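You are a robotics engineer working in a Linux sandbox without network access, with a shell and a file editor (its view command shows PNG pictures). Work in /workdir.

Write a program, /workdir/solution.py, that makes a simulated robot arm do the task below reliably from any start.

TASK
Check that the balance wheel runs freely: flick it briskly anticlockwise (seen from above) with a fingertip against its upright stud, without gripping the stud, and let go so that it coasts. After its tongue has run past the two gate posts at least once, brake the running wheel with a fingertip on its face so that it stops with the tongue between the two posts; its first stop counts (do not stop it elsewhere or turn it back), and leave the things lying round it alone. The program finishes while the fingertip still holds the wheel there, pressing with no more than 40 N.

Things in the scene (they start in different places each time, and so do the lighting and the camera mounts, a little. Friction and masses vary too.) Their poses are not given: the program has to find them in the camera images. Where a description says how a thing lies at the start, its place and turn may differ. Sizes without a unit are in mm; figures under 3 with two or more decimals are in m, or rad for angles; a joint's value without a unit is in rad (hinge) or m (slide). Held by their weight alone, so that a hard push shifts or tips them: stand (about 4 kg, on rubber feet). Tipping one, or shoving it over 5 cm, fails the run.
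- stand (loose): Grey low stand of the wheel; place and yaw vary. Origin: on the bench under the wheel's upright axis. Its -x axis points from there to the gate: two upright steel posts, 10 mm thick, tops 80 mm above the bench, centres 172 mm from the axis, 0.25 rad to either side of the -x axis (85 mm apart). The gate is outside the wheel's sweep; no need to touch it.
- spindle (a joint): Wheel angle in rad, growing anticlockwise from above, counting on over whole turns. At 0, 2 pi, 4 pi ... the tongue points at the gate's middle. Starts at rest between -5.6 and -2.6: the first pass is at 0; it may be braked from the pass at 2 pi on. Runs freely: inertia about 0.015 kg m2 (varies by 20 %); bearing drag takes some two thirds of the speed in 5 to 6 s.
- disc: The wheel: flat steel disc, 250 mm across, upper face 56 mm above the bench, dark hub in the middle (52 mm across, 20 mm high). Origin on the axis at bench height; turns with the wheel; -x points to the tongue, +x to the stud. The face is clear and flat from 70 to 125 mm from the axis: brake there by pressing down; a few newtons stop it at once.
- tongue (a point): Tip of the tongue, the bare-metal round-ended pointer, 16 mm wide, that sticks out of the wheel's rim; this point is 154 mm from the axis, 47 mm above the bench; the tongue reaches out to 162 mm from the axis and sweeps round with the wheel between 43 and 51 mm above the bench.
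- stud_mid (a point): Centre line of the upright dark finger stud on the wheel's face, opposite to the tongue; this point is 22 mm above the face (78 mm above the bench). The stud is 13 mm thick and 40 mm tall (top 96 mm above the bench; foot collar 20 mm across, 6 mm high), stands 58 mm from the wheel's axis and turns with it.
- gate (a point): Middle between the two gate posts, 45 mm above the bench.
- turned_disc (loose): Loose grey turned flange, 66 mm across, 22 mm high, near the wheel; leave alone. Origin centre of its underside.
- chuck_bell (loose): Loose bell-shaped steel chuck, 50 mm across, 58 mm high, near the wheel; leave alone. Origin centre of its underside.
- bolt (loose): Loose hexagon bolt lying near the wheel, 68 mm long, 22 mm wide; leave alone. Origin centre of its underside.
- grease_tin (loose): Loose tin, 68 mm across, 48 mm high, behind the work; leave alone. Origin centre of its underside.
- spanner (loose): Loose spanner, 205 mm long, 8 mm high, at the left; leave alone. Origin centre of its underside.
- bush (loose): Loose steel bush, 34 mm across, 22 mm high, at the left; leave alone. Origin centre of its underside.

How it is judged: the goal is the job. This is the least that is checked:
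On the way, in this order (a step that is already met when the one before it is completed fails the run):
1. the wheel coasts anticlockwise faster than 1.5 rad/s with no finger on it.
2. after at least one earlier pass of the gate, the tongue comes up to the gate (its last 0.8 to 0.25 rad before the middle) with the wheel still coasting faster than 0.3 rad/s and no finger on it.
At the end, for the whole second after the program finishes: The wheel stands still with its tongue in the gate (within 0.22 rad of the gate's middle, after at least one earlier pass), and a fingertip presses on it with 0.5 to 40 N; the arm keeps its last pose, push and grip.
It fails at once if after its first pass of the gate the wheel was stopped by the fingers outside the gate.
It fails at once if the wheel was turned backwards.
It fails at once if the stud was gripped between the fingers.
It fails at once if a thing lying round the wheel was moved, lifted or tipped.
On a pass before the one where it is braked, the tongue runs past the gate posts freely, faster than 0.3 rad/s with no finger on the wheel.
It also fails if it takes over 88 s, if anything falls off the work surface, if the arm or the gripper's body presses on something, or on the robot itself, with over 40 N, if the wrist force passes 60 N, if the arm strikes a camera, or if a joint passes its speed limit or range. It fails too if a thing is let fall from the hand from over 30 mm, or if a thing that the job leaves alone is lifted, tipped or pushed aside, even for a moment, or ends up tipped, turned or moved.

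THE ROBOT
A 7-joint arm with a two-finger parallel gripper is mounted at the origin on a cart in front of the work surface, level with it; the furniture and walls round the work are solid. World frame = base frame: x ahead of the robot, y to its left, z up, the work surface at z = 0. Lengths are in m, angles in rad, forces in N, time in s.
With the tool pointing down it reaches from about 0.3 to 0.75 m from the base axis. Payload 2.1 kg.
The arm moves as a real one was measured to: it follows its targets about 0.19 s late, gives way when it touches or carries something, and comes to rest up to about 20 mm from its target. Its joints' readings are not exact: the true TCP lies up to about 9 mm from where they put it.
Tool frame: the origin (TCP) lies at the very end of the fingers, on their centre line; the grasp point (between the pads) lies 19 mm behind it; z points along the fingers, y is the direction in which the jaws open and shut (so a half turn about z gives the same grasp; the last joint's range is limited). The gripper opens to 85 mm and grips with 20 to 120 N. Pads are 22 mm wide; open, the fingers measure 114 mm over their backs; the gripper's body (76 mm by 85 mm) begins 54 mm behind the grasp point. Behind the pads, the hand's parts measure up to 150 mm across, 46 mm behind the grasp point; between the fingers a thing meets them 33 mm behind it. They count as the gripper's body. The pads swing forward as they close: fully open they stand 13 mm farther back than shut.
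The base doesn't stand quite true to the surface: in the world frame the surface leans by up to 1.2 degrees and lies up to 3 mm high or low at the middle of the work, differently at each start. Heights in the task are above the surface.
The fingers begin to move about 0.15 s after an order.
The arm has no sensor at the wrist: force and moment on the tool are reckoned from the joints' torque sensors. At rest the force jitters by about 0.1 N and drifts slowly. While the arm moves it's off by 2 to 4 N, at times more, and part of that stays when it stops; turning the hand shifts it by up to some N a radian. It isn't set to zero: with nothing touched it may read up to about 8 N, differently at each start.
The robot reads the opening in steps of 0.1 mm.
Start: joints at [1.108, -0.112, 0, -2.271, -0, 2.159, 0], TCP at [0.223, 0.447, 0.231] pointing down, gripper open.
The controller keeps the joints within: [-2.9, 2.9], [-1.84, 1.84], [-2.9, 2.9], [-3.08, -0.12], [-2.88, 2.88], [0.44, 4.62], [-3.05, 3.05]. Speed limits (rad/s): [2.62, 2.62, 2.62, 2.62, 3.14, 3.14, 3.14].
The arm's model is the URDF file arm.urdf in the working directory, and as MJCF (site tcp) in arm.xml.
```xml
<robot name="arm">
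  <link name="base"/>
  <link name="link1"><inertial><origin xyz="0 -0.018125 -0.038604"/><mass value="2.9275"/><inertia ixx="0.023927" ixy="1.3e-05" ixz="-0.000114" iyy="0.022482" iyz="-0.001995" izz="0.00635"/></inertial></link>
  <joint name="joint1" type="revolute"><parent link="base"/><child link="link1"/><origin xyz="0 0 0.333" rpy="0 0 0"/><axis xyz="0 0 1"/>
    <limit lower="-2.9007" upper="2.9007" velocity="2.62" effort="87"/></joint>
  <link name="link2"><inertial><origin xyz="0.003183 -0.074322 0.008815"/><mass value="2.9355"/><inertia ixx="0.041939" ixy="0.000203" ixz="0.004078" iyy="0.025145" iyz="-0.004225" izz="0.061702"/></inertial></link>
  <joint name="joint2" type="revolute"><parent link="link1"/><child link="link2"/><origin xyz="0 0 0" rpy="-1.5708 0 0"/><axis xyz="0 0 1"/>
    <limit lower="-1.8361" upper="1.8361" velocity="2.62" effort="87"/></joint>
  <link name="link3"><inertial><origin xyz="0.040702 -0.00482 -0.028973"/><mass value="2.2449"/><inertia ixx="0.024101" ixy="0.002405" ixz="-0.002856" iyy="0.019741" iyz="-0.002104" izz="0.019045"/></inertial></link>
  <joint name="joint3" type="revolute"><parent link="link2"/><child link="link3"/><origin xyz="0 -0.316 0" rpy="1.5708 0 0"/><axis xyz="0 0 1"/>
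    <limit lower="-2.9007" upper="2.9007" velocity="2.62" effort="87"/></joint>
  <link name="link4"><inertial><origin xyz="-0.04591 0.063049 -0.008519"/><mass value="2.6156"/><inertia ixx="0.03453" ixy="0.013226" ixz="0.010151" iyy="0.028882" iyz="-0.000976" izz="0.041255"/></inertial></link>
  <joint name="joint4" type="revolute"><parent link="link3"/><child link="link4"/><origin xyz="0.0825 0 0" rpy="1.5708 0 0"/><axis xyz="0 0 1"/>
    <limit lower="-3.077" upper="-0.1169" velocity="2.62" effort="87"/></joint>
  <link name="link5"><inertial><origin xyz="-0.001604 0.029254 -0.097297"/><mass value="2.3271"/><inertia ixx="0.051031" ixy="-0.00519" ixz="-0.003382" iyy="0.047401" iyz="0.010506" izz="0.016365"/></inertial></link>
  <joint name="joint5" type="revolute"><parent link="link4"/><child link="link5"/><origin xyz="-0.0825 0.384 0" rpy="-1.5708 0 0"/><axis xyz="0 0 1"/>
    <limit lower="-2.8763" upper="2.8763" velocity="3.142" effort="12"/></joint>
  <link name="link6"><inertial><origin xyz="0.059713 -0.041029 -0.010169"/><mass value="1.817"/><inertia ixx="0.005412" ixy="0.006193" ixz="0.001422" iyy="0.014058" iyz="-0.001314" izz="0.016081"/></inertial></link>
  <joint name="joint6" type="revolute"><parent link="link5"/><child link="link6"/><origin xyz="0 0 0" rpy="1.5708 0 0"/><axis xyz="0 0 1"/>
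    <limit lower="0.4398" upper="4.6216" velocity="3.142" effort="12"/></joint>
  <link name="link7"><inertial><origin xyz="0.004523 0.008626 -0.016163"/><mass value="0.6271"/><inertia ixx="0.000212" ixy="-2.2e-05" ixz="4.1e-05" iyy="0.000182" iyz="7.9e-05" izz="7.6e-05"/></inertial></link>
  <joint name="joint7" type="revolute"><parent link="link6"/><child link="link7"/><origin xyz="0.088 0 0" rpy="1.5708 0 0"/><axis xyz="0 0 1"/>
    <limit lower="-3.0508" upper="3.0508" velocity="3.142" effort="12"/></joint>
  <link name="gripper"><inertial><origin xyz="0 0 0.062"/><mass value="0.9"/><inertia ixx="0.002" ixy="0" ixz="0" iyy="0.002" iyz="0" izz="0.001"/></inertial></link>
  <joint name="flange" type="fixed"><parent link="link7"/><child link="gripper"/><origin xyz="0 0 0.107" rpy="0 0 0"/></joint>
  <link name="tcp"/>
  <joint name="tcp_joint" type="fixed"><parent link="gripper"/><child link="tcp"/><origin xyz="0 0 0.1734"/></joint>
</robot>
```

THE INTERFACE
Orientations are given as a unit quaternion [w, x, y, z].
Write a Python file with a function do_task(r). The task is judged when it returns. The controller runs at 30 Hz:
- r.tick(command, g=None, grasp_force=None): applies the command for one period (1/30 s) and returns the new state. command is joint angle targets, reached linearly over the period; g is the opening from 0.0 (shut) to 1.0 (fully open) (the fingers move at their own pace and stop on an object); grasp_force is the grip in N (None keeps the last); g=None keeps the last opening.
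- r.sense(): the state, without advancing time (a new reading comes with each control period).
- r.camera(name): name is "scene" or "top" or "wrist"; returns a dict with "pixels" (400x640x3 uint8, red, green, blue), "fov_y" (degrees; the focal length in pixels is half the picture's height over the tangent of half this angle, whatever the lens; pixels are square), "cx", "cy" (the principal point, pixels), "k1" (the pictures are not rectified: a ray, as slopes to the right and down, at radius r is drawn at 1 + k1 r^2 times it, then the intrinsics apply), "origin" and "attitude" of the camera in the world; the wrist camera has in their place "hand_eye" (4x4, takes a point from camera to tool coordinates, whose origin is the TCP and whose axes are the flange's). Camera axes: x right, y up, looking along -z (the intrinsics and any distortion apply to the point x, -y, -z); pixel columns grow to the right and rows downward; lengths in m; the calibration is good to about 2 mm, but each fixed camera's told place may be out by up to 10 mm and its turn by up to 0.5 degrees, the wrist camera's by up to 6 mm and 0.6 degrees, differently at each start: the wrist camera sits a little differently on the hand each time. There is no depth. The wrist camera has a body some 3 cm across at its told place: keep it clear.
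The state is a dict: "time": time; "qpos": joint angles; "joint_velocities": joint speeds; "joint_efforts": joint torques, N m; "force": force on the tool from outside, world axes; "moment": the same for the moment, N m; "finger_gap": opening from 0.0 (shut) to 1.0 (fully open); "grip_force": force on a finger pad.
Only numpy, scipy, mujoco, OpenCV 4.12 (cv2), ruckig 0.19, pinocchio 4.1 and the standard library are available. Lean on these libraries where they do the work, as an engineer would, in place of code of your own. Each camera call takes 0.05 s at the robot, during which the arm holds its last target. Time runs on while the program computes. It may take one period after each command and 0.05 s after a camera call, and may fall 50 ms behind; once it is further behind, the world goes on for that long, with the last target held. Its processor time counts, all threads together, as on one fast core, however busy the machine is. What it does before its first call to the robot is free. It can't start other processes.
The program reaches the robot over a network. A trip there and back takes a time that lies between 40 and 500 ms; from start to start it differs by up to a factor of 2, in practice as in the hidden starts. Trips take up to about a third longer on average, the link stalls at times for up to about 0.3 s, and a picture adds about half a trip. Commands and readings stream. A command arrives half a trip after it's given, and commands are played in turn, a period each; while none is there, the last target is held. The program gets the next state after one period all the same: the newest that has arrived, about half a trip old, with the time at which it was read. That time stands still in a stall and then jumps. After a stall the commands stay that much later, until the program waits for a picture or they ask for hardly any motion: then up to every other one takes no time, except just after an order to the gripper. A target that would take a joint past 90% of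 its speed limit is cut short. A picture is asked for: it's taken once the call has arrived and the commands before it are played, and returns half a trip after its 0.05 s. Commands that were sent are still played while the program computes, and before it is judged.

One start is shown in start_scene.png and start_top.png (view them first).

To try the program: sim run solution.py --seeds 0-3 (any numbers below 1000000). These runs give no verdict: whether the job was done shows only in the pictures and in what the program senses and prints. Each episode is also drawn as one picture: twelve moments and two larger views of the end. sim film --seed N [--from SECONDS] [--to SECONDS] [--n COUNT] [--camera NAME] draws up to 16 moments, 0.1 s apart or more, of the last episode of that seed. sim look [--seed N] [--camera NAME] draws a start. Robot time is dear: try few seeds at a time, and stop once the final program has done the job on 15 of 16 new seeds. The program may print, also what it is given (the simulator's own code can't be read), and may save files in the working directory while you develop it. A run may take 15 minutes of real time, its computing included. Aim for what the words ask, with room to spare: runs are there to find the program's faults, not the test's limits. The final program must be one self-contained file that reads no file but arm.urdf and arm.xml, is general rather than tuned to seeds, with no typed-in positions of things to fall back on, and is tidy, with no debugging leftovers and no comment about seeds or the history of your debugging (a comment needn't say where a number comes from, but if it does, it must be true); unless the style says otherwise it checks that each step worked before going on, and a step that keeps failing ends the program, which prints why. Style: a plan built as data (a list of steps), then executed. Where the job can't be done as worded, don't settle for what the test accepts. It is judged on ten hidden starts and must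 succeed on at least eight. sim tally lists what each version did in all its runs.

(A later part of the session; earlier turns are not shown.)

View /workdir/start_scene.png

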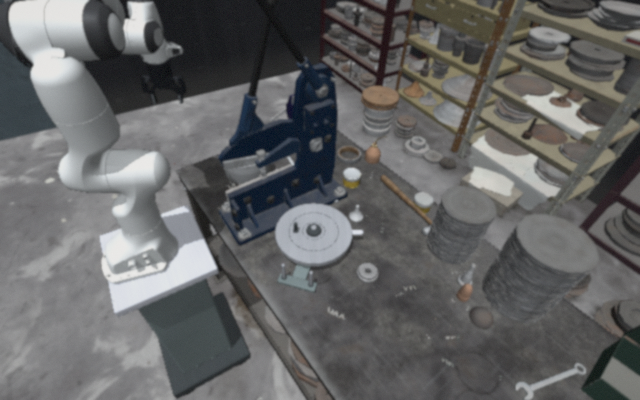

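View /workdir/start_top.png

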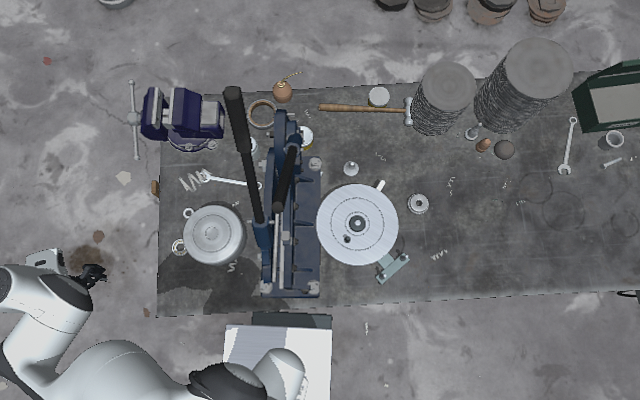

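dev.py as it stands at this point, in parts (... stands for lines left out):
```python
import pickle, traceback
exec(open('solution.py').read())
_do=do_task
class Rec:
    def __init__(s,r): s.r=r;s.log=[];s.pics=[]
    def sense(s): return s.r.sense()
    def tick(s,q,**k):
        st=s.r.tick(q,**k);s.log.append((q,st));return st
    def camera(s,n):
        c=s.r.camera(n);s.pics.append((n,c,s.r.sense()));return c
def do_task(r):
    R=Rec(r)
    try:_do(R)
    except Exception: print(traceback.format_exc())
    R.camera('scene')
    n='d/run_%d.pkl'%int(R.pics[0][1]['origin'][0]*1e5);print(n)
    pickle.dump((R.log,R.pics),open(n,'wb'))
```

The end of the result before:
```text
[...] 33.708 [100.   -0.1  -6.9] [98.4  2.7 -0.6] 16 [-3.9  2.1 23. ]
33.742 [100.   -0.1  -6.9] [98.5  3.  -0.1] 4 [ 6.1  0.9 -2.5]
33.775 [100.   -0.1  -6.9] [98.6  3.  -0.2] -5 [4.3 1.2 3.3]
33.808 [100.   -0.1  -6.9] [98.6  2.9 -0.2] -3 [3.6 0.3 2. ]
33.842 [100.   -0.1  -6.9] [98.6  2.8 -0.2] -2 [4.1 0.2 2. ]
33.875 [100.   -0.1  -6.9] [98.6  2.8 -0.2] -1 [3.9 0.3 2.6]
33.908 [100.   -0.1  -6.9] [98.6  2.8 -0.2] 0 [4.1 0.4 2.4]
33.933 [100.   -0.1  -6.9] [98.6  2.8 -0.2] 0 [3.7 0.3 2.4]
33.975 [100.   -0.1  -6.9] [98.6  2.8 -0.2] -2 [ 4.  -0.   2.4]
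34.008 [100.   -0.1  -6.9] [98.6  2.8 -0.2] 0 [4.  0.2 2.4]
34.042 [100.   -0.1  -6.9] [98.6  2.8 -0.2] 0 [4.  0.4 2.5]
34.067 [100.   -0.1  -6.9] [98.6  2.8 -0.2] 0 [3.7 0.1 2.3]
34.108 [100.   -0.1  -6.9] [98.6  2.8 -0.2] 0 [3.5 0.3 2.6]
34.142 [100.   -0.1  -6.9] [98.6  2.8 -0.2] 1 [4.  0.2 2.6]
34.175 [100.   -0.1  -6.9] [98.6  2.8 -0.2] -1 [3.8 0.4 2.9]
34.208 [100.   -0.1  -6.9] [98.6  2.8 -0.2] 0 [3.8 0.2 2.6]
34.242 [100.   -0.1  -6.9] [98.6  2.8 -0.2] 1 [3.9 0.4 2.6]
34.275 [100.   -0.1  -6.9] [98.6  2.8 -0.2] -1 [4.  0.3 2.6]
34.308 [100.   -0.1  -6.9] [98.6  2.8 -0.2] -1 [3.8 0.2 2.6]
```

```bash
cd /workdir; cat > tg.py <<'E'
from ov import *
def tongue(v,c,near):
    a=near+np.arange(-.2,.2,.001);r=np.linspace(.132,.152,12)
    E=lambda y,z:np.nanmean(v.sample(spun(c,np.c_[r,0*r+y,0*r+z],a)),axis=1)
    s=E(.007,-.005)+E(-.007,-.005)-E(.0095,-.007)-E(-.0095,-.007)
    return (a[np.nanargmax(s)],np.nanmax(s)) if np.isfinite(s).any() else None
if __name__=='__main__':
  o=[]
  for f in ['d/run_26908.pkl','d/run_28592.pkl']:
    log,pics=pickle.load(open(f,'rb'));c=find_disc(view(pics[0]));row=[]
    for k in (1,2,3):
        v=view(pics[k]);c=fit_rings(v,c,.06);g=find_gate(v,c,.002)[0];s=find_stud(v,c)[0]
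        print(k,c.round(4),g,s,tongue(v,c,(3.15 if '269' in f else 2.28)+np.pi))
        if k!=2:row.append(draw(v,c,g,s,2)[:,100:1150])
    o.append(np.hstack(row))
    for p in pics[4:-1][:9]:
        v=view(p);t=time.time();cc=fit_rings(v,c,.02);print(cc.round(4),round(time.time()-t,3))
  cv2.imwrite('m.png',np.vstack(o))
E
python3 tg.py; rm pics/look_*; for s in $(seq 10 25); do sim look --seed $s --camera top >/dev/null; done; python3 -c "
import cv2,glob,numpy as np
I=[cv2.resize(cv2.imread(f)[100:330,240:500],None,fx=1.6,fy=1.6) for f in sorted(glob.glob('pics/look_*'))]
cv2.imwrite('m1.png',np.vstack([np.hstack(I[4*k:4*k+4]) for k in range(4)]))"
```

View /workdir/m.png

View /workdir/m1.png

```text
1 [ 0.4535 -0.3067  0.0623] 3.186 3.1716078700253645 (np.float64(6.306592653589794), np.float32(1.608191))
2 [ 0.458  -0.3106  0.0607] 0.354 5.1526121547730686 (np.float64(6.308592653589794), np.float32(1.45859))
3 [ 0.4545 -0.3161  0.0615] 3.18 3.161602797880174 (np.float64(6.308592653589794), np.float32(1.3144336))
[ 0.4583 -0.3104  0.0606] 0.014
[ 0.458  -0.3102  0.0605] 0.012
[ 0.458  -0.3101  0.0606] 0.013
[ 0.458  -0.3101  0.0606] 0.014
[ 0.458  -0.31    0.0606] 0.015
[ 0.458  -0.3101  0.0606] 0.015
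[ 0.4579 -0.3101  0.0607] 0.011
[ 0.4579 -0.31    0.0608] 0.015
[ 0.458  -0.3101  0.0606] 0.015
1 [ 0.4699 -0.2704  0.0617] 3.8160000000000003 2.281156449103417 None
2 [ 0.4682 -0.2797  0.0601] 0.42 5.8329570606460175 (np.float64(5.426592653589792), np.float32(1.544344))
3 [ 0.4653 -0.2818  0.0611] 3.8160000000000003 2.2511412326678455 None
[ 0.4679 -0.2793  0.0596] 0.02
[ 0.4678 -0.2793  0.0596] 0.019
[ 0.4678 -0.2793  0.0597] 0.021
[ 0.4678 -0.2792  0.0596] 0.022
[ 0.4678 -0.2793  0.0597] 0.015
[ 0.4679 -0.2793  0.0597] 0.012
[ 0.4678 -0.2793  0.0597] 0.021
[ 0.4678 -0.2793  0.0596] 0.019
[ 0.4678 -0.2793  0.0597] 0.02
/workdir/tg.py:4: RuntimeWarning: Mean of empty slice
  E=lambda y,z:np.nanmean(v.sample(spun(c,np.c_[r,0*r+y,0*r+z],a)),axis=1)
```

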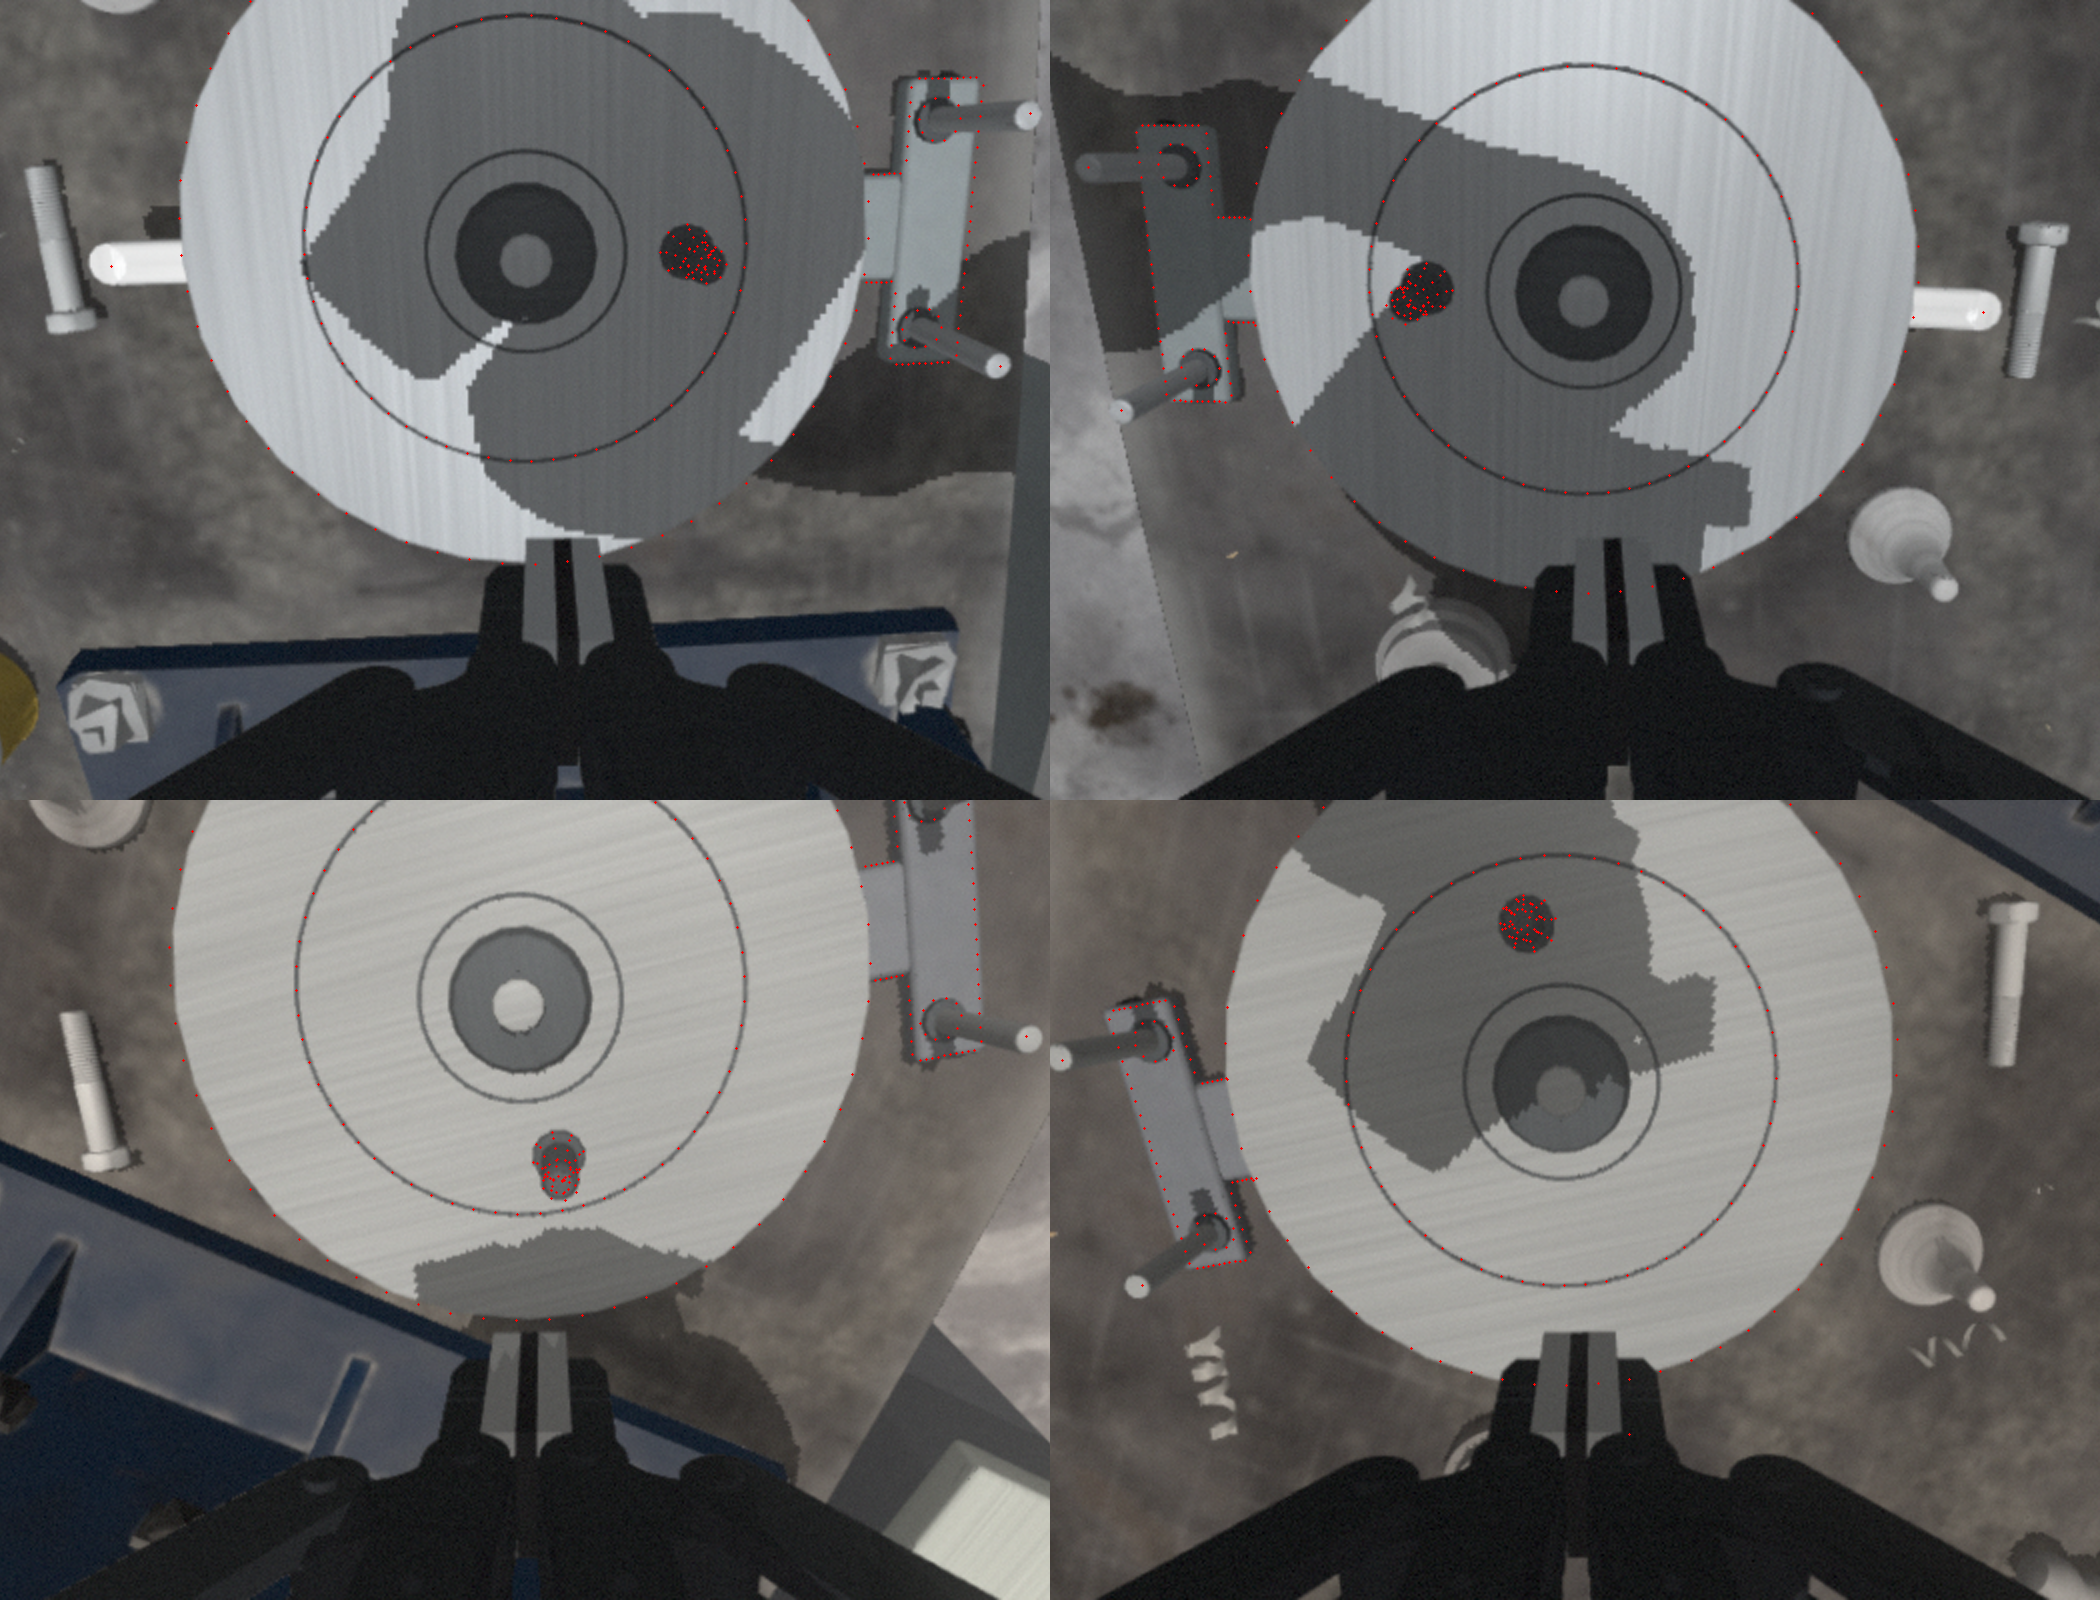

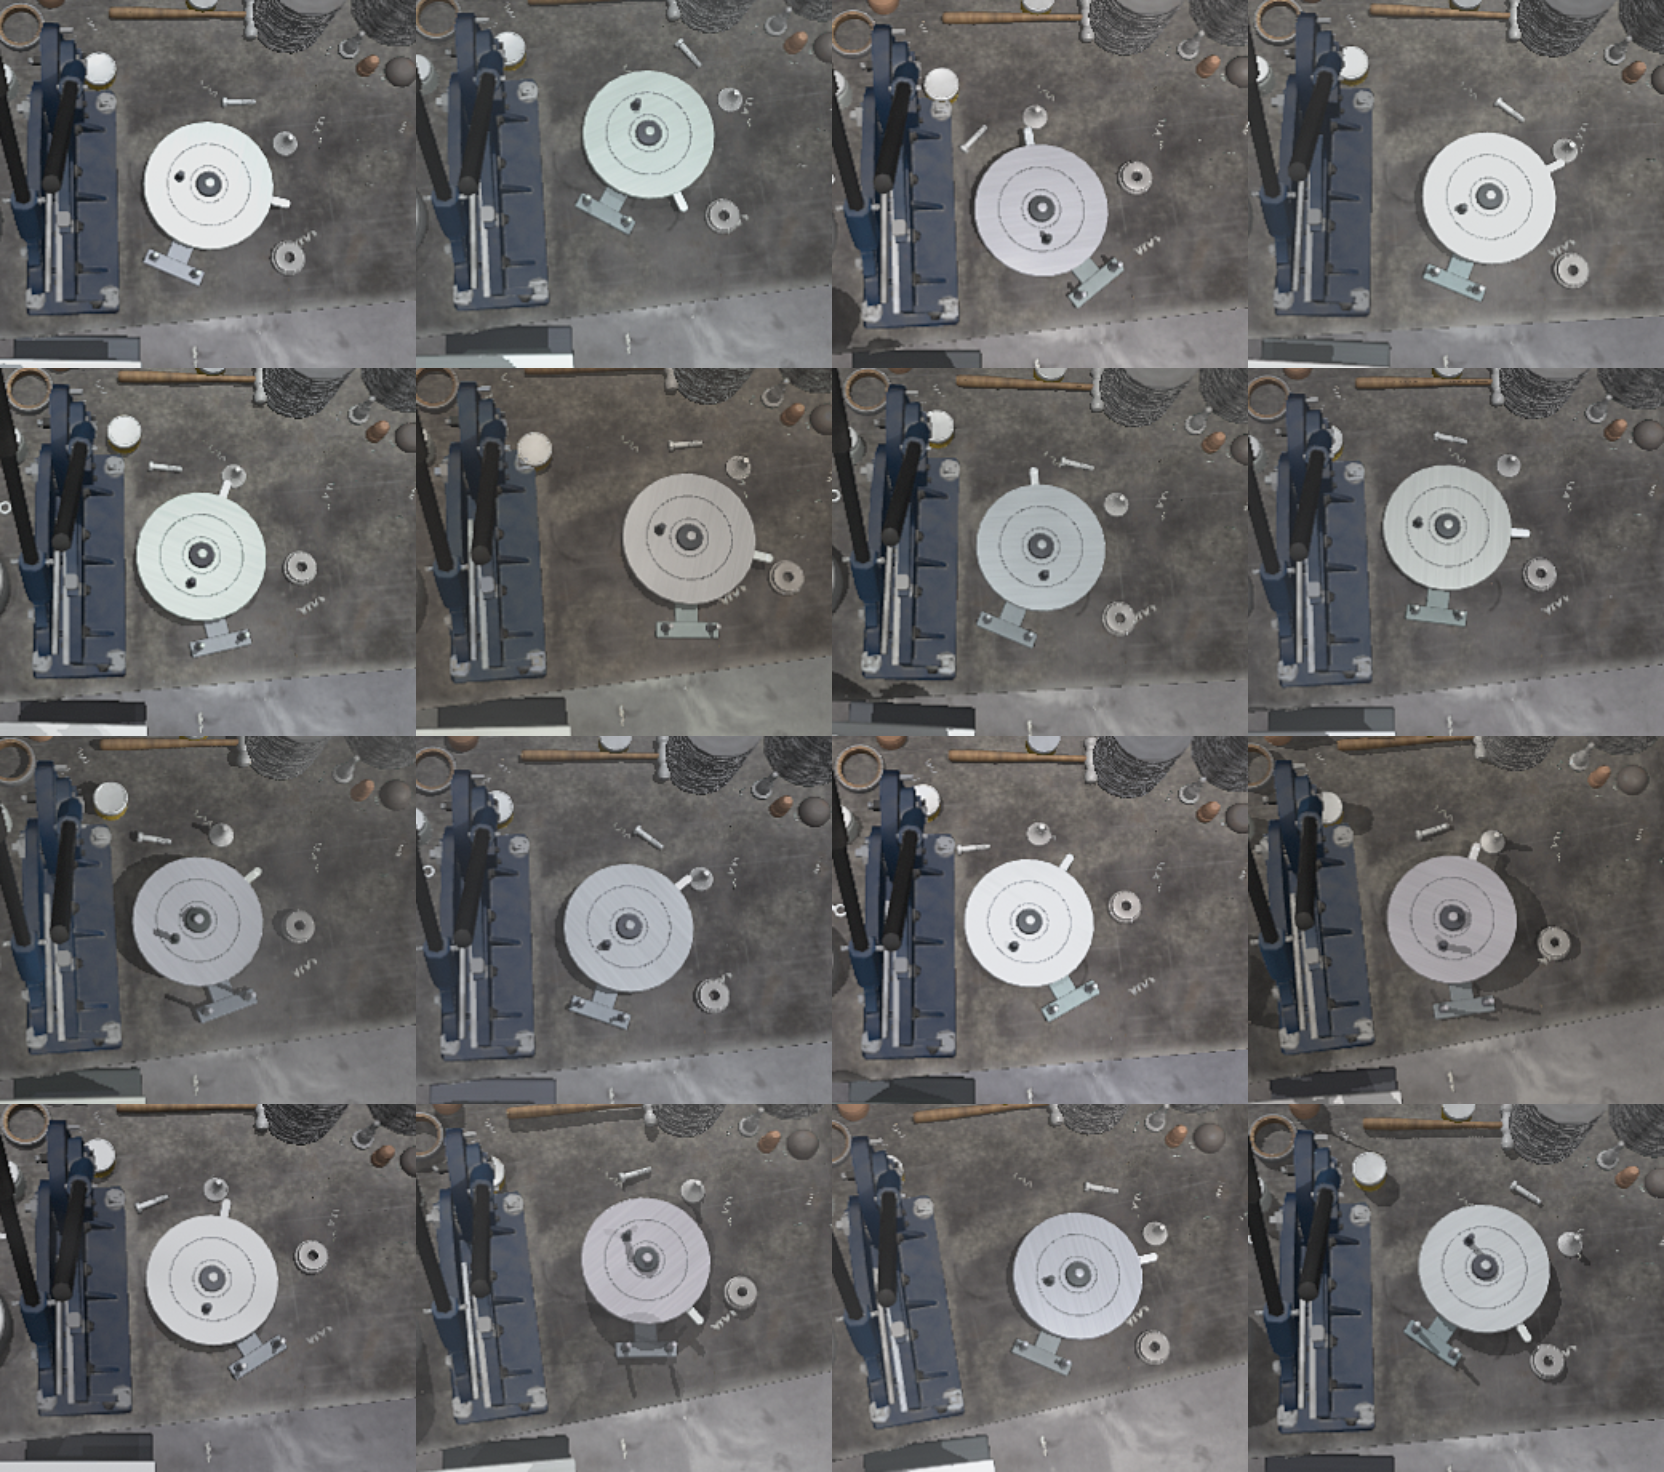

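```bash
cd /workdir; cp solution.py v1.py; python3 - <<'E'
s=open('solution.py').read()
def cut(a,b,new):
    global s
    i=s.index(a);j=s.index(b,i) if b else len(s);s=s[:i]+new+s[j:]
cut("DT = 1 / 30","class StepFailed",'''DT = 1 / 30
EXPOSURE = 0.05
TURN = 2 * np.pi
UP = np.array([0.0, 0.0, 1.0])

# The wheel and its stand. Heights are relative to the wheel's face.
FACE_HEIGHT = 0.056             # above the bench
WHEEL_RADIUS = 0.125
HUB_RADIUS = 0.026
RING_RADII = (0.080, 0.036)     # the dark lines engraved in the face
STUD_ORBIT = 0.058
STUD_RADIUS = 0.0065
STUD_CIRCLES = np.array([(0.0, 0.010), (0.006, 0.010), (0.040, STUD_RADIUS)])   # height, radius
PLATE_Z = -0.039                # the T-shaped plate that carries the gate posts
GATE_HALF_ANGLE = 0.22
DRAG_RATE = 0.19                # usual share of its speed that the wheel loses per second
HEAVY_DRAG_RATE = 0.25          # the most that the flick allows for

# The hand.
FINGER_HALF = 0.0145            # from the TCP to the back of a shut finger
LEAN = 0.2                      # keeps the wrist away from the bench shear on the left
LOOK_HEIGHT = 0.19
LOOK_AHEAD = 0.025              # brings the camera, behind the fingers, nearer to the axis
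CLEAR_HEIGHT = 0.07             # the fingertip passes over the stud
FINGER_OUTLINE = np.array([     # pixels of the wrist picture that the shut fingers may cover
    (272, 248), (372, 248), (395, 315), (455, 318), (630, 400), (14, 400), (189, 318), (249, 315)],
    np.int32)
STUD_MATCH = 0.55               # least score that counts as seeing the stud

# The flick: a straight push with the back of one finger.
FLICK_HEIGHT = 0.020
FLICK_OFFSET = 0.055            # from the axis to the line of the push
FLICK_MEET = 0.45               # the stud is met this angle before the line's middle
RUN_UP = 0.030
RUN_UP_SPEED = 0.045
SWING_TIME = 0.7
REBOUND = 1.15                  # the arm springs forward as it pushes: wheel speed over speed in air

# The brake: a short stroke down onto the face.
BRAKE_RADIUS = 0.100
BRAKE_LEAD = 1.15               # the brake spot lies this angle before the stud's final place
BRAKE_SPEEDS = (0.5, 1.95)      # the wheel should reach the gate within these speeds
HOVER_GAP = 0.010
BRAKE_STROKE = 0.023
SLIP_TIME = 0.02                # the wheel runs on for about this long under the fingertip
BRAKE_AIM = -0.02               # just short of the middle: a stalled link can only make it late
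LATEST_STOP = 0.14
HOLD_FORCE = (3.0, 20.0)


''')
cut("def raised","class Arm",'''def raised(target, height):
    return target + [0, 0, height, 0, 0]


def hand_axes(yaw, lean):
    return Rotation.from_euler("xzx", [np.pi, yaw, lean]).as_matrix()


''')
s=s.replace('''axes = Rotation.from_euler("xzx", [np.pi, target[3], target[4]]).as_matrix()''','axes = hand_axes(*target[3:])')
s=s.replace("((height - self.origin[2]) / rays[:, 2])[:, None]","(height - self.origin[2]) / rays[..., 2:]")
cut("def stud_body","# ------------------------------------------------------------------------- the coasting",'''def find_stud(view, centre):
    """Direction of the stud and how well its dark outline matches there (at most 1)."""
    angles = np.linspace(0, TURN, 420, endpoint=False)
    outwards = heading(np.linspace(0, TURN, 28, endpoint=False))
    heights, radii = STUD_CIRCLES.T
    middles = centre + STUD_ORBIT * heading(angles)[:, None] + heights[:, None] * UP
    rims = view.slide(middles[:, None] + radii[:, None] * outwards[:, None], centre[2])
    outermost = np.einsum("adck,dk->adc", rims, outwards).argmax(axis=2)
    outline = np.take_along_axis(rims, outermost[..., None, None], axis=2)[:, :, 0]
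    votes = [np.tanh(np.nan_to_num(view.sample(outline + blur * outwards)
                                   - view.sample(outline - blur * outwards)) / 0.15)
             for blur in (0.0015, 0.003)]
    scores = np.mean(votes, axis=(0, 2))
    near = np.arange(-5, 6) + gaussian_filter1d(scores, 1.5, mode="wrap").argmax()
    peak = scores.take(near, mode="wrap")
    weights = np.maximum(peak - 0.7 * peak.max(), 1e-6)
    return np.average(near, weights=weights) * angles[1], peak.max()


''')
cut("def fit_coast",None,'''def fit_coast(sightings):
    """Fit to (time, angle) sightings of the stud; None until enough of them agree."""
    if len(sightings) < 3:
        return None
    times, angles = np.array(sightings).T
    angles = angles[0] + np.r_[0, np.cumsum((np.diff(angles) + 1.0) % TURN - 1.0)]
    spread = 0.02 + 0.01 * (times[-1] - times) ** 2     # old sightings count for less

    def misfit(x):
        return np.r_[(Coast(times[-1], *x).angle_at(times) - angles) / spread,
                     (x[2] - DRAG_RATE) / 0.03]

    speed = np.median((np.diff(angles) / np.diff(times))[-5:])
    fit = least_squares(misfit, [angles[-1], speed, DRAG_RATE], loss="soft_l1", max_nfev=25)
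    agreeing = np.sum(np.abs(fit.fun[:-1]) < 2.5)
    return Coast(times[-1], *fit.x) if agreeing >= max(3, 0.7 * len(times)) else None


class Flick:
    """The straight push that starts the wheel, with the corrections learnt by trying it."""

    def __init__(self, centre, stud, speed, near_yaw):
        self.centre = centre
        self.middle = stud + FLICK_MEET
        self.out, self.ahead = heading(self.middle), heading(self.middle + np.pi / 2)
        self.yaw = near_yaw + wrap(2 * (self.middle - near_yaw)) / 2
        self.peak = 1.05 * speed * STUD_ORBIT
        self.shift = np.zeros(3)

    def path(self):
        """Targets: a slow run-up, a swing through the stud, and a rise out of its way."""
        swing = np.arange(DT, SWING_TIME + DT / 2, DT) / SWING_TIME
        floor = RUN_UP_SPEED * np.minimum(1, 2 - 2 * swing)
        speeds = np.r_[np.full(round(RUN_UP / RUN_UP_SPEED / DT), RUN_UP_SPEED),
                       floor + (self.peak - floor) * np.sin(np.pi * swing) ** 2, np.zeros(6)]
        along = np.cumsum(speeds) * DT
        fastest = 0.22 * STUD_ORBIT - FINGER_HALF - STUD_RADIUS
        along += fastest - along[speeds.argmax()]
        rise = ease(0.45) * (CLEAR_HEIGHT - FLICK_HEIGHT)
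        height = FLICK_HEIGHT + np.r_[np.zeros(len(along) - len(rise)), rise]
        points = (self.centre + self.shift + FLICK_OFFSET * self.out
                  + along[:, None] * self.ahead + height[:, None] * UP)
        return np.array([pose(point, self.yaw, LEAN) for point in points])

    def outcome(self, times, places):
        """What a push along the read path gives: the wheel's coast and the path's error."""
        times, first = np.unique(times, return_index=True)
        places = places[first] - self.centre
        along = places @ self.ahead + FINGER_HALF + STUD_RADIUS
        near = np.abs(along) < STUD_ORBIT * np.sin(FLICK_MEET)
        require(near.sum() >= 3, "the finger did not run through the flick")
        angles = np.arcsin(np.clip(along / STUD_ORBIT, -0.6, 0.6))
        speeds = np.gradient(angles, times)
        best = speeds.argmax()
        error = (((places[near] @ self.out).mean() - FLICK_OFFSET) * self.out
                 + (places[near, 2].mean() - FLICK_HEIGHT) * UP)
        return Coast(times[best], self.middle + angles[best], speeds[best], DRAG_RATE), error


# ------------------------------------------------------------------------------------ the job

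def check_link(times):
    require(np.diff(times).max() < 0.12, "the link stalled")


class Job:
    """The steps of the job and what they have found out so far."""

    def __init__(self, robot):
        self.arm = Arm(robot)
        self.centre = self.gate = self.stud = None
        self.surveys = {}           # side: (centre, gate) as seen by the wrist camera
        self.face_z = None          # the tip's height reading when it touches the face
        self.hover = None           # target height that puts the tip HOVER_GAP above the face
        self.drop_curve = None      # (depths, delays) of the brake stroke
        self.flick = None
        self.second_pass = None     # the stud's angle when the tongue is in the gate a second time
        self.release = None         # the coast as the flick's path suggests it
        self.coast = None           # the coast as seen
        self.goal = None            # the stud's angle at the pass that is braked
        self.free_push = None       # the force reading just before the brake stroke

    @property
    def azimuth(self):
        return np.arctan2(self.centre[1], self.centre[0])

    @property
    def gate_turn(self):
        """How far the gate is turned from facing the robot."""
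        return wrap(self.gate - self.azimuth - np.pi)

    @property
    def brake_yaw(self):
        return self.azimuth + np.clip(self.gate_turn - BRAKE_LEAD, -1.7, 0.2)

    def brake_spot(self, height):
        """Above the face, with the camera over the stud's last stretch before the stop."""
        yaw = self.brake_yaw
        return pose(self.centre + BRAKE_RADIUS * heading(yaw) + height * UP, yaw)

    def look_pose(self, side):
        """Aimed at the wheel, with the gate to the camera's right (1) or left (-1)."""
        yaw = self.azimuth + np.clip(self.gate_turn, -0.6, 1.05) + side * np.pi / 2
        return pose(self.centre + hand_axes(yaw, LEAN) @ [LOOK_AHEAD, 0, -LOOK_HEIGHT], yaw, LEAN)

    def find_wheel(self):
        view = self.arm.look("top")
        self.centre = find_disc(view)
        self.gate, match = find_gate(view, self.centre, 0.004)
        require(match > 0.25, "the top camera does not see the gate")

    def cross_over(self):
        """Swing round with the arm folded, inside the levers of the bench shear."""
        arm = self.arm
        start, end = arm.joints[0], self.azimuth - 0.3
        folded = arm.solve(pose(0.22 * heading(start) + 0.41 * UP, start))
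        arm.move_joints(folded, 1.5)
        arm.move_joints(np.r_[end, folded[1:]], 2.0)
        arm.target = pose(0.22 * heading(end) + 0.41 * UP, end)
        arm.hold(0.5)
        require(np.linalg.norm(arm.tip() - arm.target[:3]) < 0.08, "the arm was held up")
        require(arm.state["finger_gap"] < 0.05, "the fingers did not shut")

    def survey(self, side):
        """Measure wheel and gate; looks from opposite sides cancel the camera's offset."""
        self.arm.move(self.look_pose(side))
        self.arm.hold(0.7)
        view = self.arm.look("wrist")
        centre = fit_rings(view, self.centre, 0.06)
        self.centre = centre
        gate, match = find_gate(view, centre, 0.002)
        require(match > 0.3 and abs(wrap(gate - self.gate)) < 0.12,
                "the wrist camera does not see the gate where it should be")
        self.stud, match = find_stud(view, centre)
        require(match > STUD_MATCH, "the wrist camera does not see the stud")
        self.surveys[side] = centre, gate
        centres, gates = zip(*self.surveys.values())
        self.centre = np.mean(centres, axis=0)
        self.gate = gate + np.mean(wrap(np.array(gates) - gate))
        if self.face_z is not None:
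            self.centre[2] = self.face_z

    def feel_face(self):
        """Touch the resting wheel lightly at the brake spot to learn its height."""
        arm = self.arm
        arm.move(self.brake_spot(CLEAR_HEIGHT))
        arm.move(self.brake_spot(0.025), 0.6)
        arm.hold(0.3)
        free = arm.mean_push(0.2)
        heights = []
        while not (arm.push() - free > 3.5 and len(heights) > 5
                   and heights[-5] - heights[-1] < 0.001):
            require(arm.target[2] > self.centre[2] - 0.035 and arm.push() - free < 20,
                    "the fingertip did not find the face")
            arm.follow([raised(arm.target, -0.016 * DT)])
            heights.append(arm.tip()[2])
        self.face_z = self.centre[2] = heights[-1]
        arm.move(self.brake_spot(CLEAR_HEIGHT + 0.02), 0.9)

    def brake_stroke(self):
        """Step down and wait; return the times and the tip's places."""
        shares = np.minimum(1, np.arange(1, 28) / 3)
        return self.arm.follow([raised(self.arm.target, -BRAKE_STROKE * u) for u in shares])

    def try_stroke(self):
        """Try the brake stroke in the air: how far has the tip dropped after how long?"""
        arm, spare = self.arm, 0.03
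        wanted = self.brake_spot(HOVER_GAP + spare)
        arm.move(self.brake_spot(CLEAR_HEIGHT + spare), 0.5)
        arm.move(wanted, 0.7)
        arm.hold(0.6)
        arm.look("wrist")       # the real stroke also follows a picture, which empties the queue
        start, top = arm.time, arm.tip()[2]
        times, places = self.brake_stroke()
        check_link(np.r_[start, times])
        depths = np.maximum.accumulate(top - places[:, 2])
        require(depths[-1] > HOVER_GAP + 0.005, "the brake stroke falls short")
        self.hover = HOVER_GAP - (top - wanted[2])
        self.drop_curve = depths, times - start
        arm.move(self.brake_spot(CLEAR_HEIGHT + spare), 0.5)

    def plan_flick(self):
        """Choose a speed that carries the wheel to its second pass even with heavy drag."""
        run = (self.gate - self.stud - np.pi) % TURN + TURN
        self.second_pass = self.stud + run
        self.flick_speed = (BRAKE_SPEEDS[0] + HEAVY_DRAG_RATE * (run - 2 * FLICK_MEET)) / REBOUND
        self.flick = Flick(self.centre, self.stud, self.flick_speed,
                           max(self.brake_yaw, self.azimuth - 1.05))
        for target in self.flick.path()[[0, -1]]:
            self.arm.solve(target)

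    def run_flick(self, spare):
        """Play the flick, spare above its place; return the times and the tip's places."""
        arm, path = self.arm, raised(self.flick.path(), spare)
        arm.move(raised(path[0], CLEAR_HEIGHT - FLICK_HEIGHT))
        arm.move(path[0], 0.7)
        arm.hold(0.3)
        times, places = arm.follow(path)
        return times, places - spare * UP

    def try_flick(self):
        """Try the flick above the stud and correct it; done once the corrections are small."""
        times, places = self.run_flick(0.04)
        check_link(times)
        coast, error = self.flick.outcome(times, places)
        ratio = self.flick_speed / coast.speed
        self.flick.shift -= error
        self.flick.peak *= np.clip(ratio, 0.8, 1.25)
        require(np.linalg.norm(error) < 0.004 and abs(ratio - 1) < 0.08,
                f"line {1000 * np.linalg.norm(error):.0f} mm off, speed {1 / ratio - 1:+.0%} off")

    def flick_wheel(self):
        """Flick, then go over the stud to the brake spot and down to the hover."""
        arm = self.arm
        self.release, _ = self.flick.outcome(*self.run_flick(0.0))
        change = self.brake_spot(self.hover) - arm.target
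        turning = ease(max(1.6, abs(change[3]) / 1.1))
        across, down = np.ones_like(turning), np.zeros_like(turning)
        across[:30], down[-21:] = ease(1.0), ease(0.7)
        arm.follow(arm.target + np.c_[across, across, down, turning, across] * change)
        arm.hold(0.2)

    def sight_stud(self):
        """The stud's direction in a new wrist picture, or None if it is not in sight."""
        view = self.arm.look("wrist")
        try:
            stud, match = find_stud(view, fit_rings(view, self.centre, 0.02))
        except StepFailed:
            return None
        return stud if match > STUD_MATCH else None

    def plan_stroke(self):
        """Choose the pass to brake; return when the stroke must start, or None if there is none."""
        coast = self.coast
        delay = np.interp(self.arm.tip()[2] - self.face_z, *self.drop_curve) + SLIP_TIME
        earliest_stop = coast.angle_at(self.arm.time + delay)
        self.goal = self.second_pass
        while (coast.speed_at(self.goal) > BRAKE_SPEEDS[1]
               or earliest_stop > self.goal + LATEST_STOP):
            self.goal += TURN
        if coast.speed_at(self.goal) < 0.2:
            return None
        return coast.time_at(self.goal + BRAKE_AIM) - delay

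    def watch_and_brake(self):
        """Follow the stud until there is no time for another picture, then brake."""
        arm = self.arm
        sightings, calls, start = [], [], None
        while start is None or start - arm.time > np.median(calls) + DT:
            require(arm.time < self.release.time + 20, "the wheel does not coast up to the gate")
            asked = arm.time
            stud = self.sight_stud()
            calls.append(arm.time - asked)
            # A call lasts the exposure and three half trips; a slow one has no sure time.
            if stud is not None and calls[-1] < np.median(calls) + 0.06:
                age = EXPOSURE + (np.median(calls) - EXPOSURE) / 3
                sightings.append((arm.time - age, stud))
                coast = fit_coast(sightings)
                if coast is not None:
                    turns = round((self.release.angle - coast.angle_at(self.release.time)) / TURN)
                    self.coast = coast._replace(angle=coast.angle + turns * TURN)
            if self.coast is not None:
                start = self.plan_stroke()
        self.free_push = arm.push()
        while arm.time < start - DT / 2:
            arm.send(arm.joints)
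        self.brake_stroke()

    def hold_wheel(self):
        """See that the fingertip presses firmly but lightly."""
        force = self.arm.mean_push(0.3) - self.free_push
        if not HOLD_FORCE[0] < force < HOLD_FORCE[1]:
            self.arm.move(raised(self.arm.target, -0.004 if force < HOLD_FORCE[1] else 0.004), 0.4)
            self.arm.hold(0.4)
            raise StepFailed(f"the fingertip presses with {force:.1f} N")
        print(f"The fingertip presses with {force:.1f} N.")

    def check_stop(self):
        first = self.sight_stud()
        self.arm.hold(0.3)
        second = self.sight_stud()
        require(first is not None and second is not None, "the stud is not in sight")
        require(abs(wrap(second - first)) < 0.02, "the wheel is still turning")
        miss = wrap(second - self.goal)
        require(abs(miss) < GATE_HALF_ANGLE, f"the tongue stands {miss:+.2f} rad from the middle")
        coast = self.coast
        print(f"The wheel left the finger at about {coast.speed_at(self.release.angle):.1f} rad/s, "
              f"made {1 + round((self.goal - self.second_pass) / TURN)} free pass(es) and was "
              f"braked at {coast.speed_at(self.goal):.2f} rad/s. "
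              f"Its tongue stands {miss:+.3f} rad from the gate's middle.")


Step = namedtuple("Step", "name action arguments tries")

PLAN = [
    Step("find the wheel", Job.find_wheel, (), 3),
    Step("swing over to the wheel", Job.cross_over, (), 1),
    Step("look from one side", Job.survey, (1,), 3),
    Step("feel the face", Job.feel_face, (), 1),
    Step("try the brake stroke", Job.try_stroke, (), 3),
    Step("look from the other side", Job.survey, (-1,), 3),
    Step("plan the flick", Job.plan_flick, (), 1),
    Step("try the flick", Job.try_flick, (), 6),
    Step("flick the wheel", Job.flick_wheel, (), 1),
    Step("brake the wheel", Job.watch_and_brake, (), 1),
    Step("hold the wheel", Job.hold_wheel, (), 4),
    Step("confirm the stop", Job.check_stop, (), 2),
]


def do_task(r):
    job = Job(r)
    for step in PLAN:
        for attempt in range(1, step.tries + 1):
            try:
                step.action(job, *step.arguments)
                break
            except StepFailed as failure:
                print(f"{step.name}, attempt {attempt} of {step.tries}: {failure}")
        else:
            print(f"Stopped: could not {step.name}.")
            return
    print("Done.")
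''')
s=s.replace("        self.flick = None\n","        self.flick = None\n        self.flick_speed = None     # the wheel speed that the flick should suggest in the air\n")
open('solution.py','w').write(s)
d=open('dev.py').read()
d=d.replace("_do=do_task","""_do=do_task
def trace(name,show):
    f=globals()[name]
    def g(*a):
        o=f(*a);show(a,o);return o
    globals()[name]=g
trace('find_gate',lambda a,o:print('gate',a[1].round(4),np.round(o,3)))
T=[]
trace('find_stud',lambda a,o:T.append((round(CUR[0].r.sense()['time'],2),round(float(o[0]),3),round(float(o[1]),2))))
_o=Flick.outcome
def oc(s,*a):
    c,e=_o(s,*a);print('flick',np.round(c[:3],3),'mid',round(s.middle,2),'err',(1e3*e).round(1));return c,e
Flick.outcome=oc
_b=Job.brake_stroke
def bs(s):
    print('stroke at',s.arm.time,'gap',round(s.arm.tip()[2]-s.face_z,4),'face',round(s.face_z,4),'turn',round(s.gate_turn,2),'want',s.flick_speed,s.coast and np.round(s.coast,3));return _b(s)
Job.brake_stroke=bs
CUR=[]""").replace("R=Rec(r)","R=Rec(r);CUR[:]=[R];T.clear()").replace("    R.camera('scene')","    print(T);R.camera('scene')")
open('dev.py','w').write(d)
E
cat > t2.py <<'E'
from off import *
for f in ['d/run_26908.pkl','d/run_28592.pkl']:
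    log,pics=pickle.load(open(f,'rb'));c=find_disc(view(pics[0]))
    for p in pics[1:-1]:
        t=time.time();v=view(p);c=fit_rings(v,c,.06 if p[2]['time']<20 else .02);s=find_stud(v,c);print(round(p[2]['time'],3),np.round(s,3),round(time.time()-t,3))
E
python3 t2.py; python3 off.py | cut -c1-170
```

```text
6.867 [3.17 1.  ] 0.031
14.833 [4.37  0.366] 0.026
17.892 [3.151 0.991] 0.027
28.083 [4.366 0.828] 0.019
28.275 [4.791 0.817] 0.015
28.467 [5.198 0.713] 0.016
28.658 [5.592 0.703] 0.016
28.85 [5.951 0.778] 0.015
29.033 [0.038 0.906] 0.015
29.225 [0.404 0.869] 0.013
29.417 [0.721 0.863] 0.022
29.6 [1.066 0.357] 0.02
29.792 [0.442 0.359] 0.019
29.983 [4.362 0.348] 0.014
30.15 [0.441 0.363] 0.018
30.492 [4.372 0.338] 0.018
30.675 [4.362 0.334] 0.019
30.867 [0.442 0.394] 0.016
31.058 [0.443 0.355] 0.017
31.242 [4.375 0.311] 0.013
31.425 [4.355 0.293] 0.013
31.625 [4.052 0.393] 0.013
31.817 [4.307 0.844] 0.013
32.0 [4.517 0.853] 0.013
32.192 [4.745 0.853] 0.013
32.383 [4.961 0.762] 0.013
32.567 [5.162 0.729] 0.014
32.758 [5.367 0.701] 0.014
32.95 [5.564 0.709] 0.018
33.142 [5.748 0.731] 0.017
34.5 [0.071 0.868] 0.014
7.075 [2.281 0.981] 0.019
15.208 [4.553 0.198] 0.022
18.192 [2.262 0.998] 0.029
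31.15 [1.209 0.235] 0.023
31.3 [1.208 0.248] 0.023
31.45 [4.074 0.321] 0.023
31.6 [4.376 0.76 ] 0.019
31.742 [4.663 0.837] 0.014
31.892 [4.908 0.8  ] 0.016
32.042 [5.21  0.783] 0.014
32.183 [5.466 0.724] 0.017
32.333 [5.71  0.753] 0.02
32.483 [5.958 0.775] 0.022
32.625 [6.182 0.852] 0.024
33.875 [0.715 0.883] 0.023
[ 0.456 -0.3    0.056] (np.float64(3.168), np.float32(0.9076321)) (np.float64(3.184786204211138), np.float32(0.98886544))
[ 0.458  -0.3147  0.0627] (np.float64(3.18), np.float32(0.75048673)) (np.float64(3.1460737353748573), np.float32(0.9938157)) 0.020957231521606445 0.006266355514526367
[ 0.4579 -0.3147  0.0628] (np.float64(3.18), np.float32(0.7547413)) (np.float64(3.146804253596617), np.float32(0.9935089)) 0.018748044967651367 0.006364583969116211
[ 0.4583 -0.3127  0.0619] (np.float64(3.18), np.float32(0.23661706)) (np.float64(3.147153445170193), np.float32(0.9972038)) 0.017421722412109375 0.006112813949584961
[ 0.4582 -0.3104  0.0609] (np.float64(0.36), np.float32(0.110054396)) (np.float64(4.279773635931251), np.float32(0.36644298)) 0.018236160278320312 0.006474971771240234
[ 0.46  -0.252  0.056] (np.float64(3.8040000000000003), np.float32(0.88229024)) (np.float64(2.302882454012435), np.float32(0.9967079))
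[ 0.4693 -0.2821  0.0636] (np.float64(3.81), np.float32(0.65749437)) (np.float64(2.2832888829880638), np.float32(0.9221238)) 0.019576311111450195 0.006699800491333008
[ 0.4693 -0.282   0.0637] (np.float64(3.81), np.float32(0.65257996)) (np.float64(2.28422482690975), np.float32(0.92270076)) 0.018306493759155273 0.006543636322021484
[ 0.4692 -0.2808  0.0617] (np.float64(3.81), np.float32(0.661634)) (np.float64(2.2852620816505342), np.float32(0.99618775)) 0.01951003074645996 0.007009983062744141
[ 0.4685 -0.2792  0.0608] (np.float64(0.528), np.float32(0.17532985)) (np.float64(5.207127621427551), np.float32(0.33164555)) 0.020139217376708984 0.006177425384521484
```

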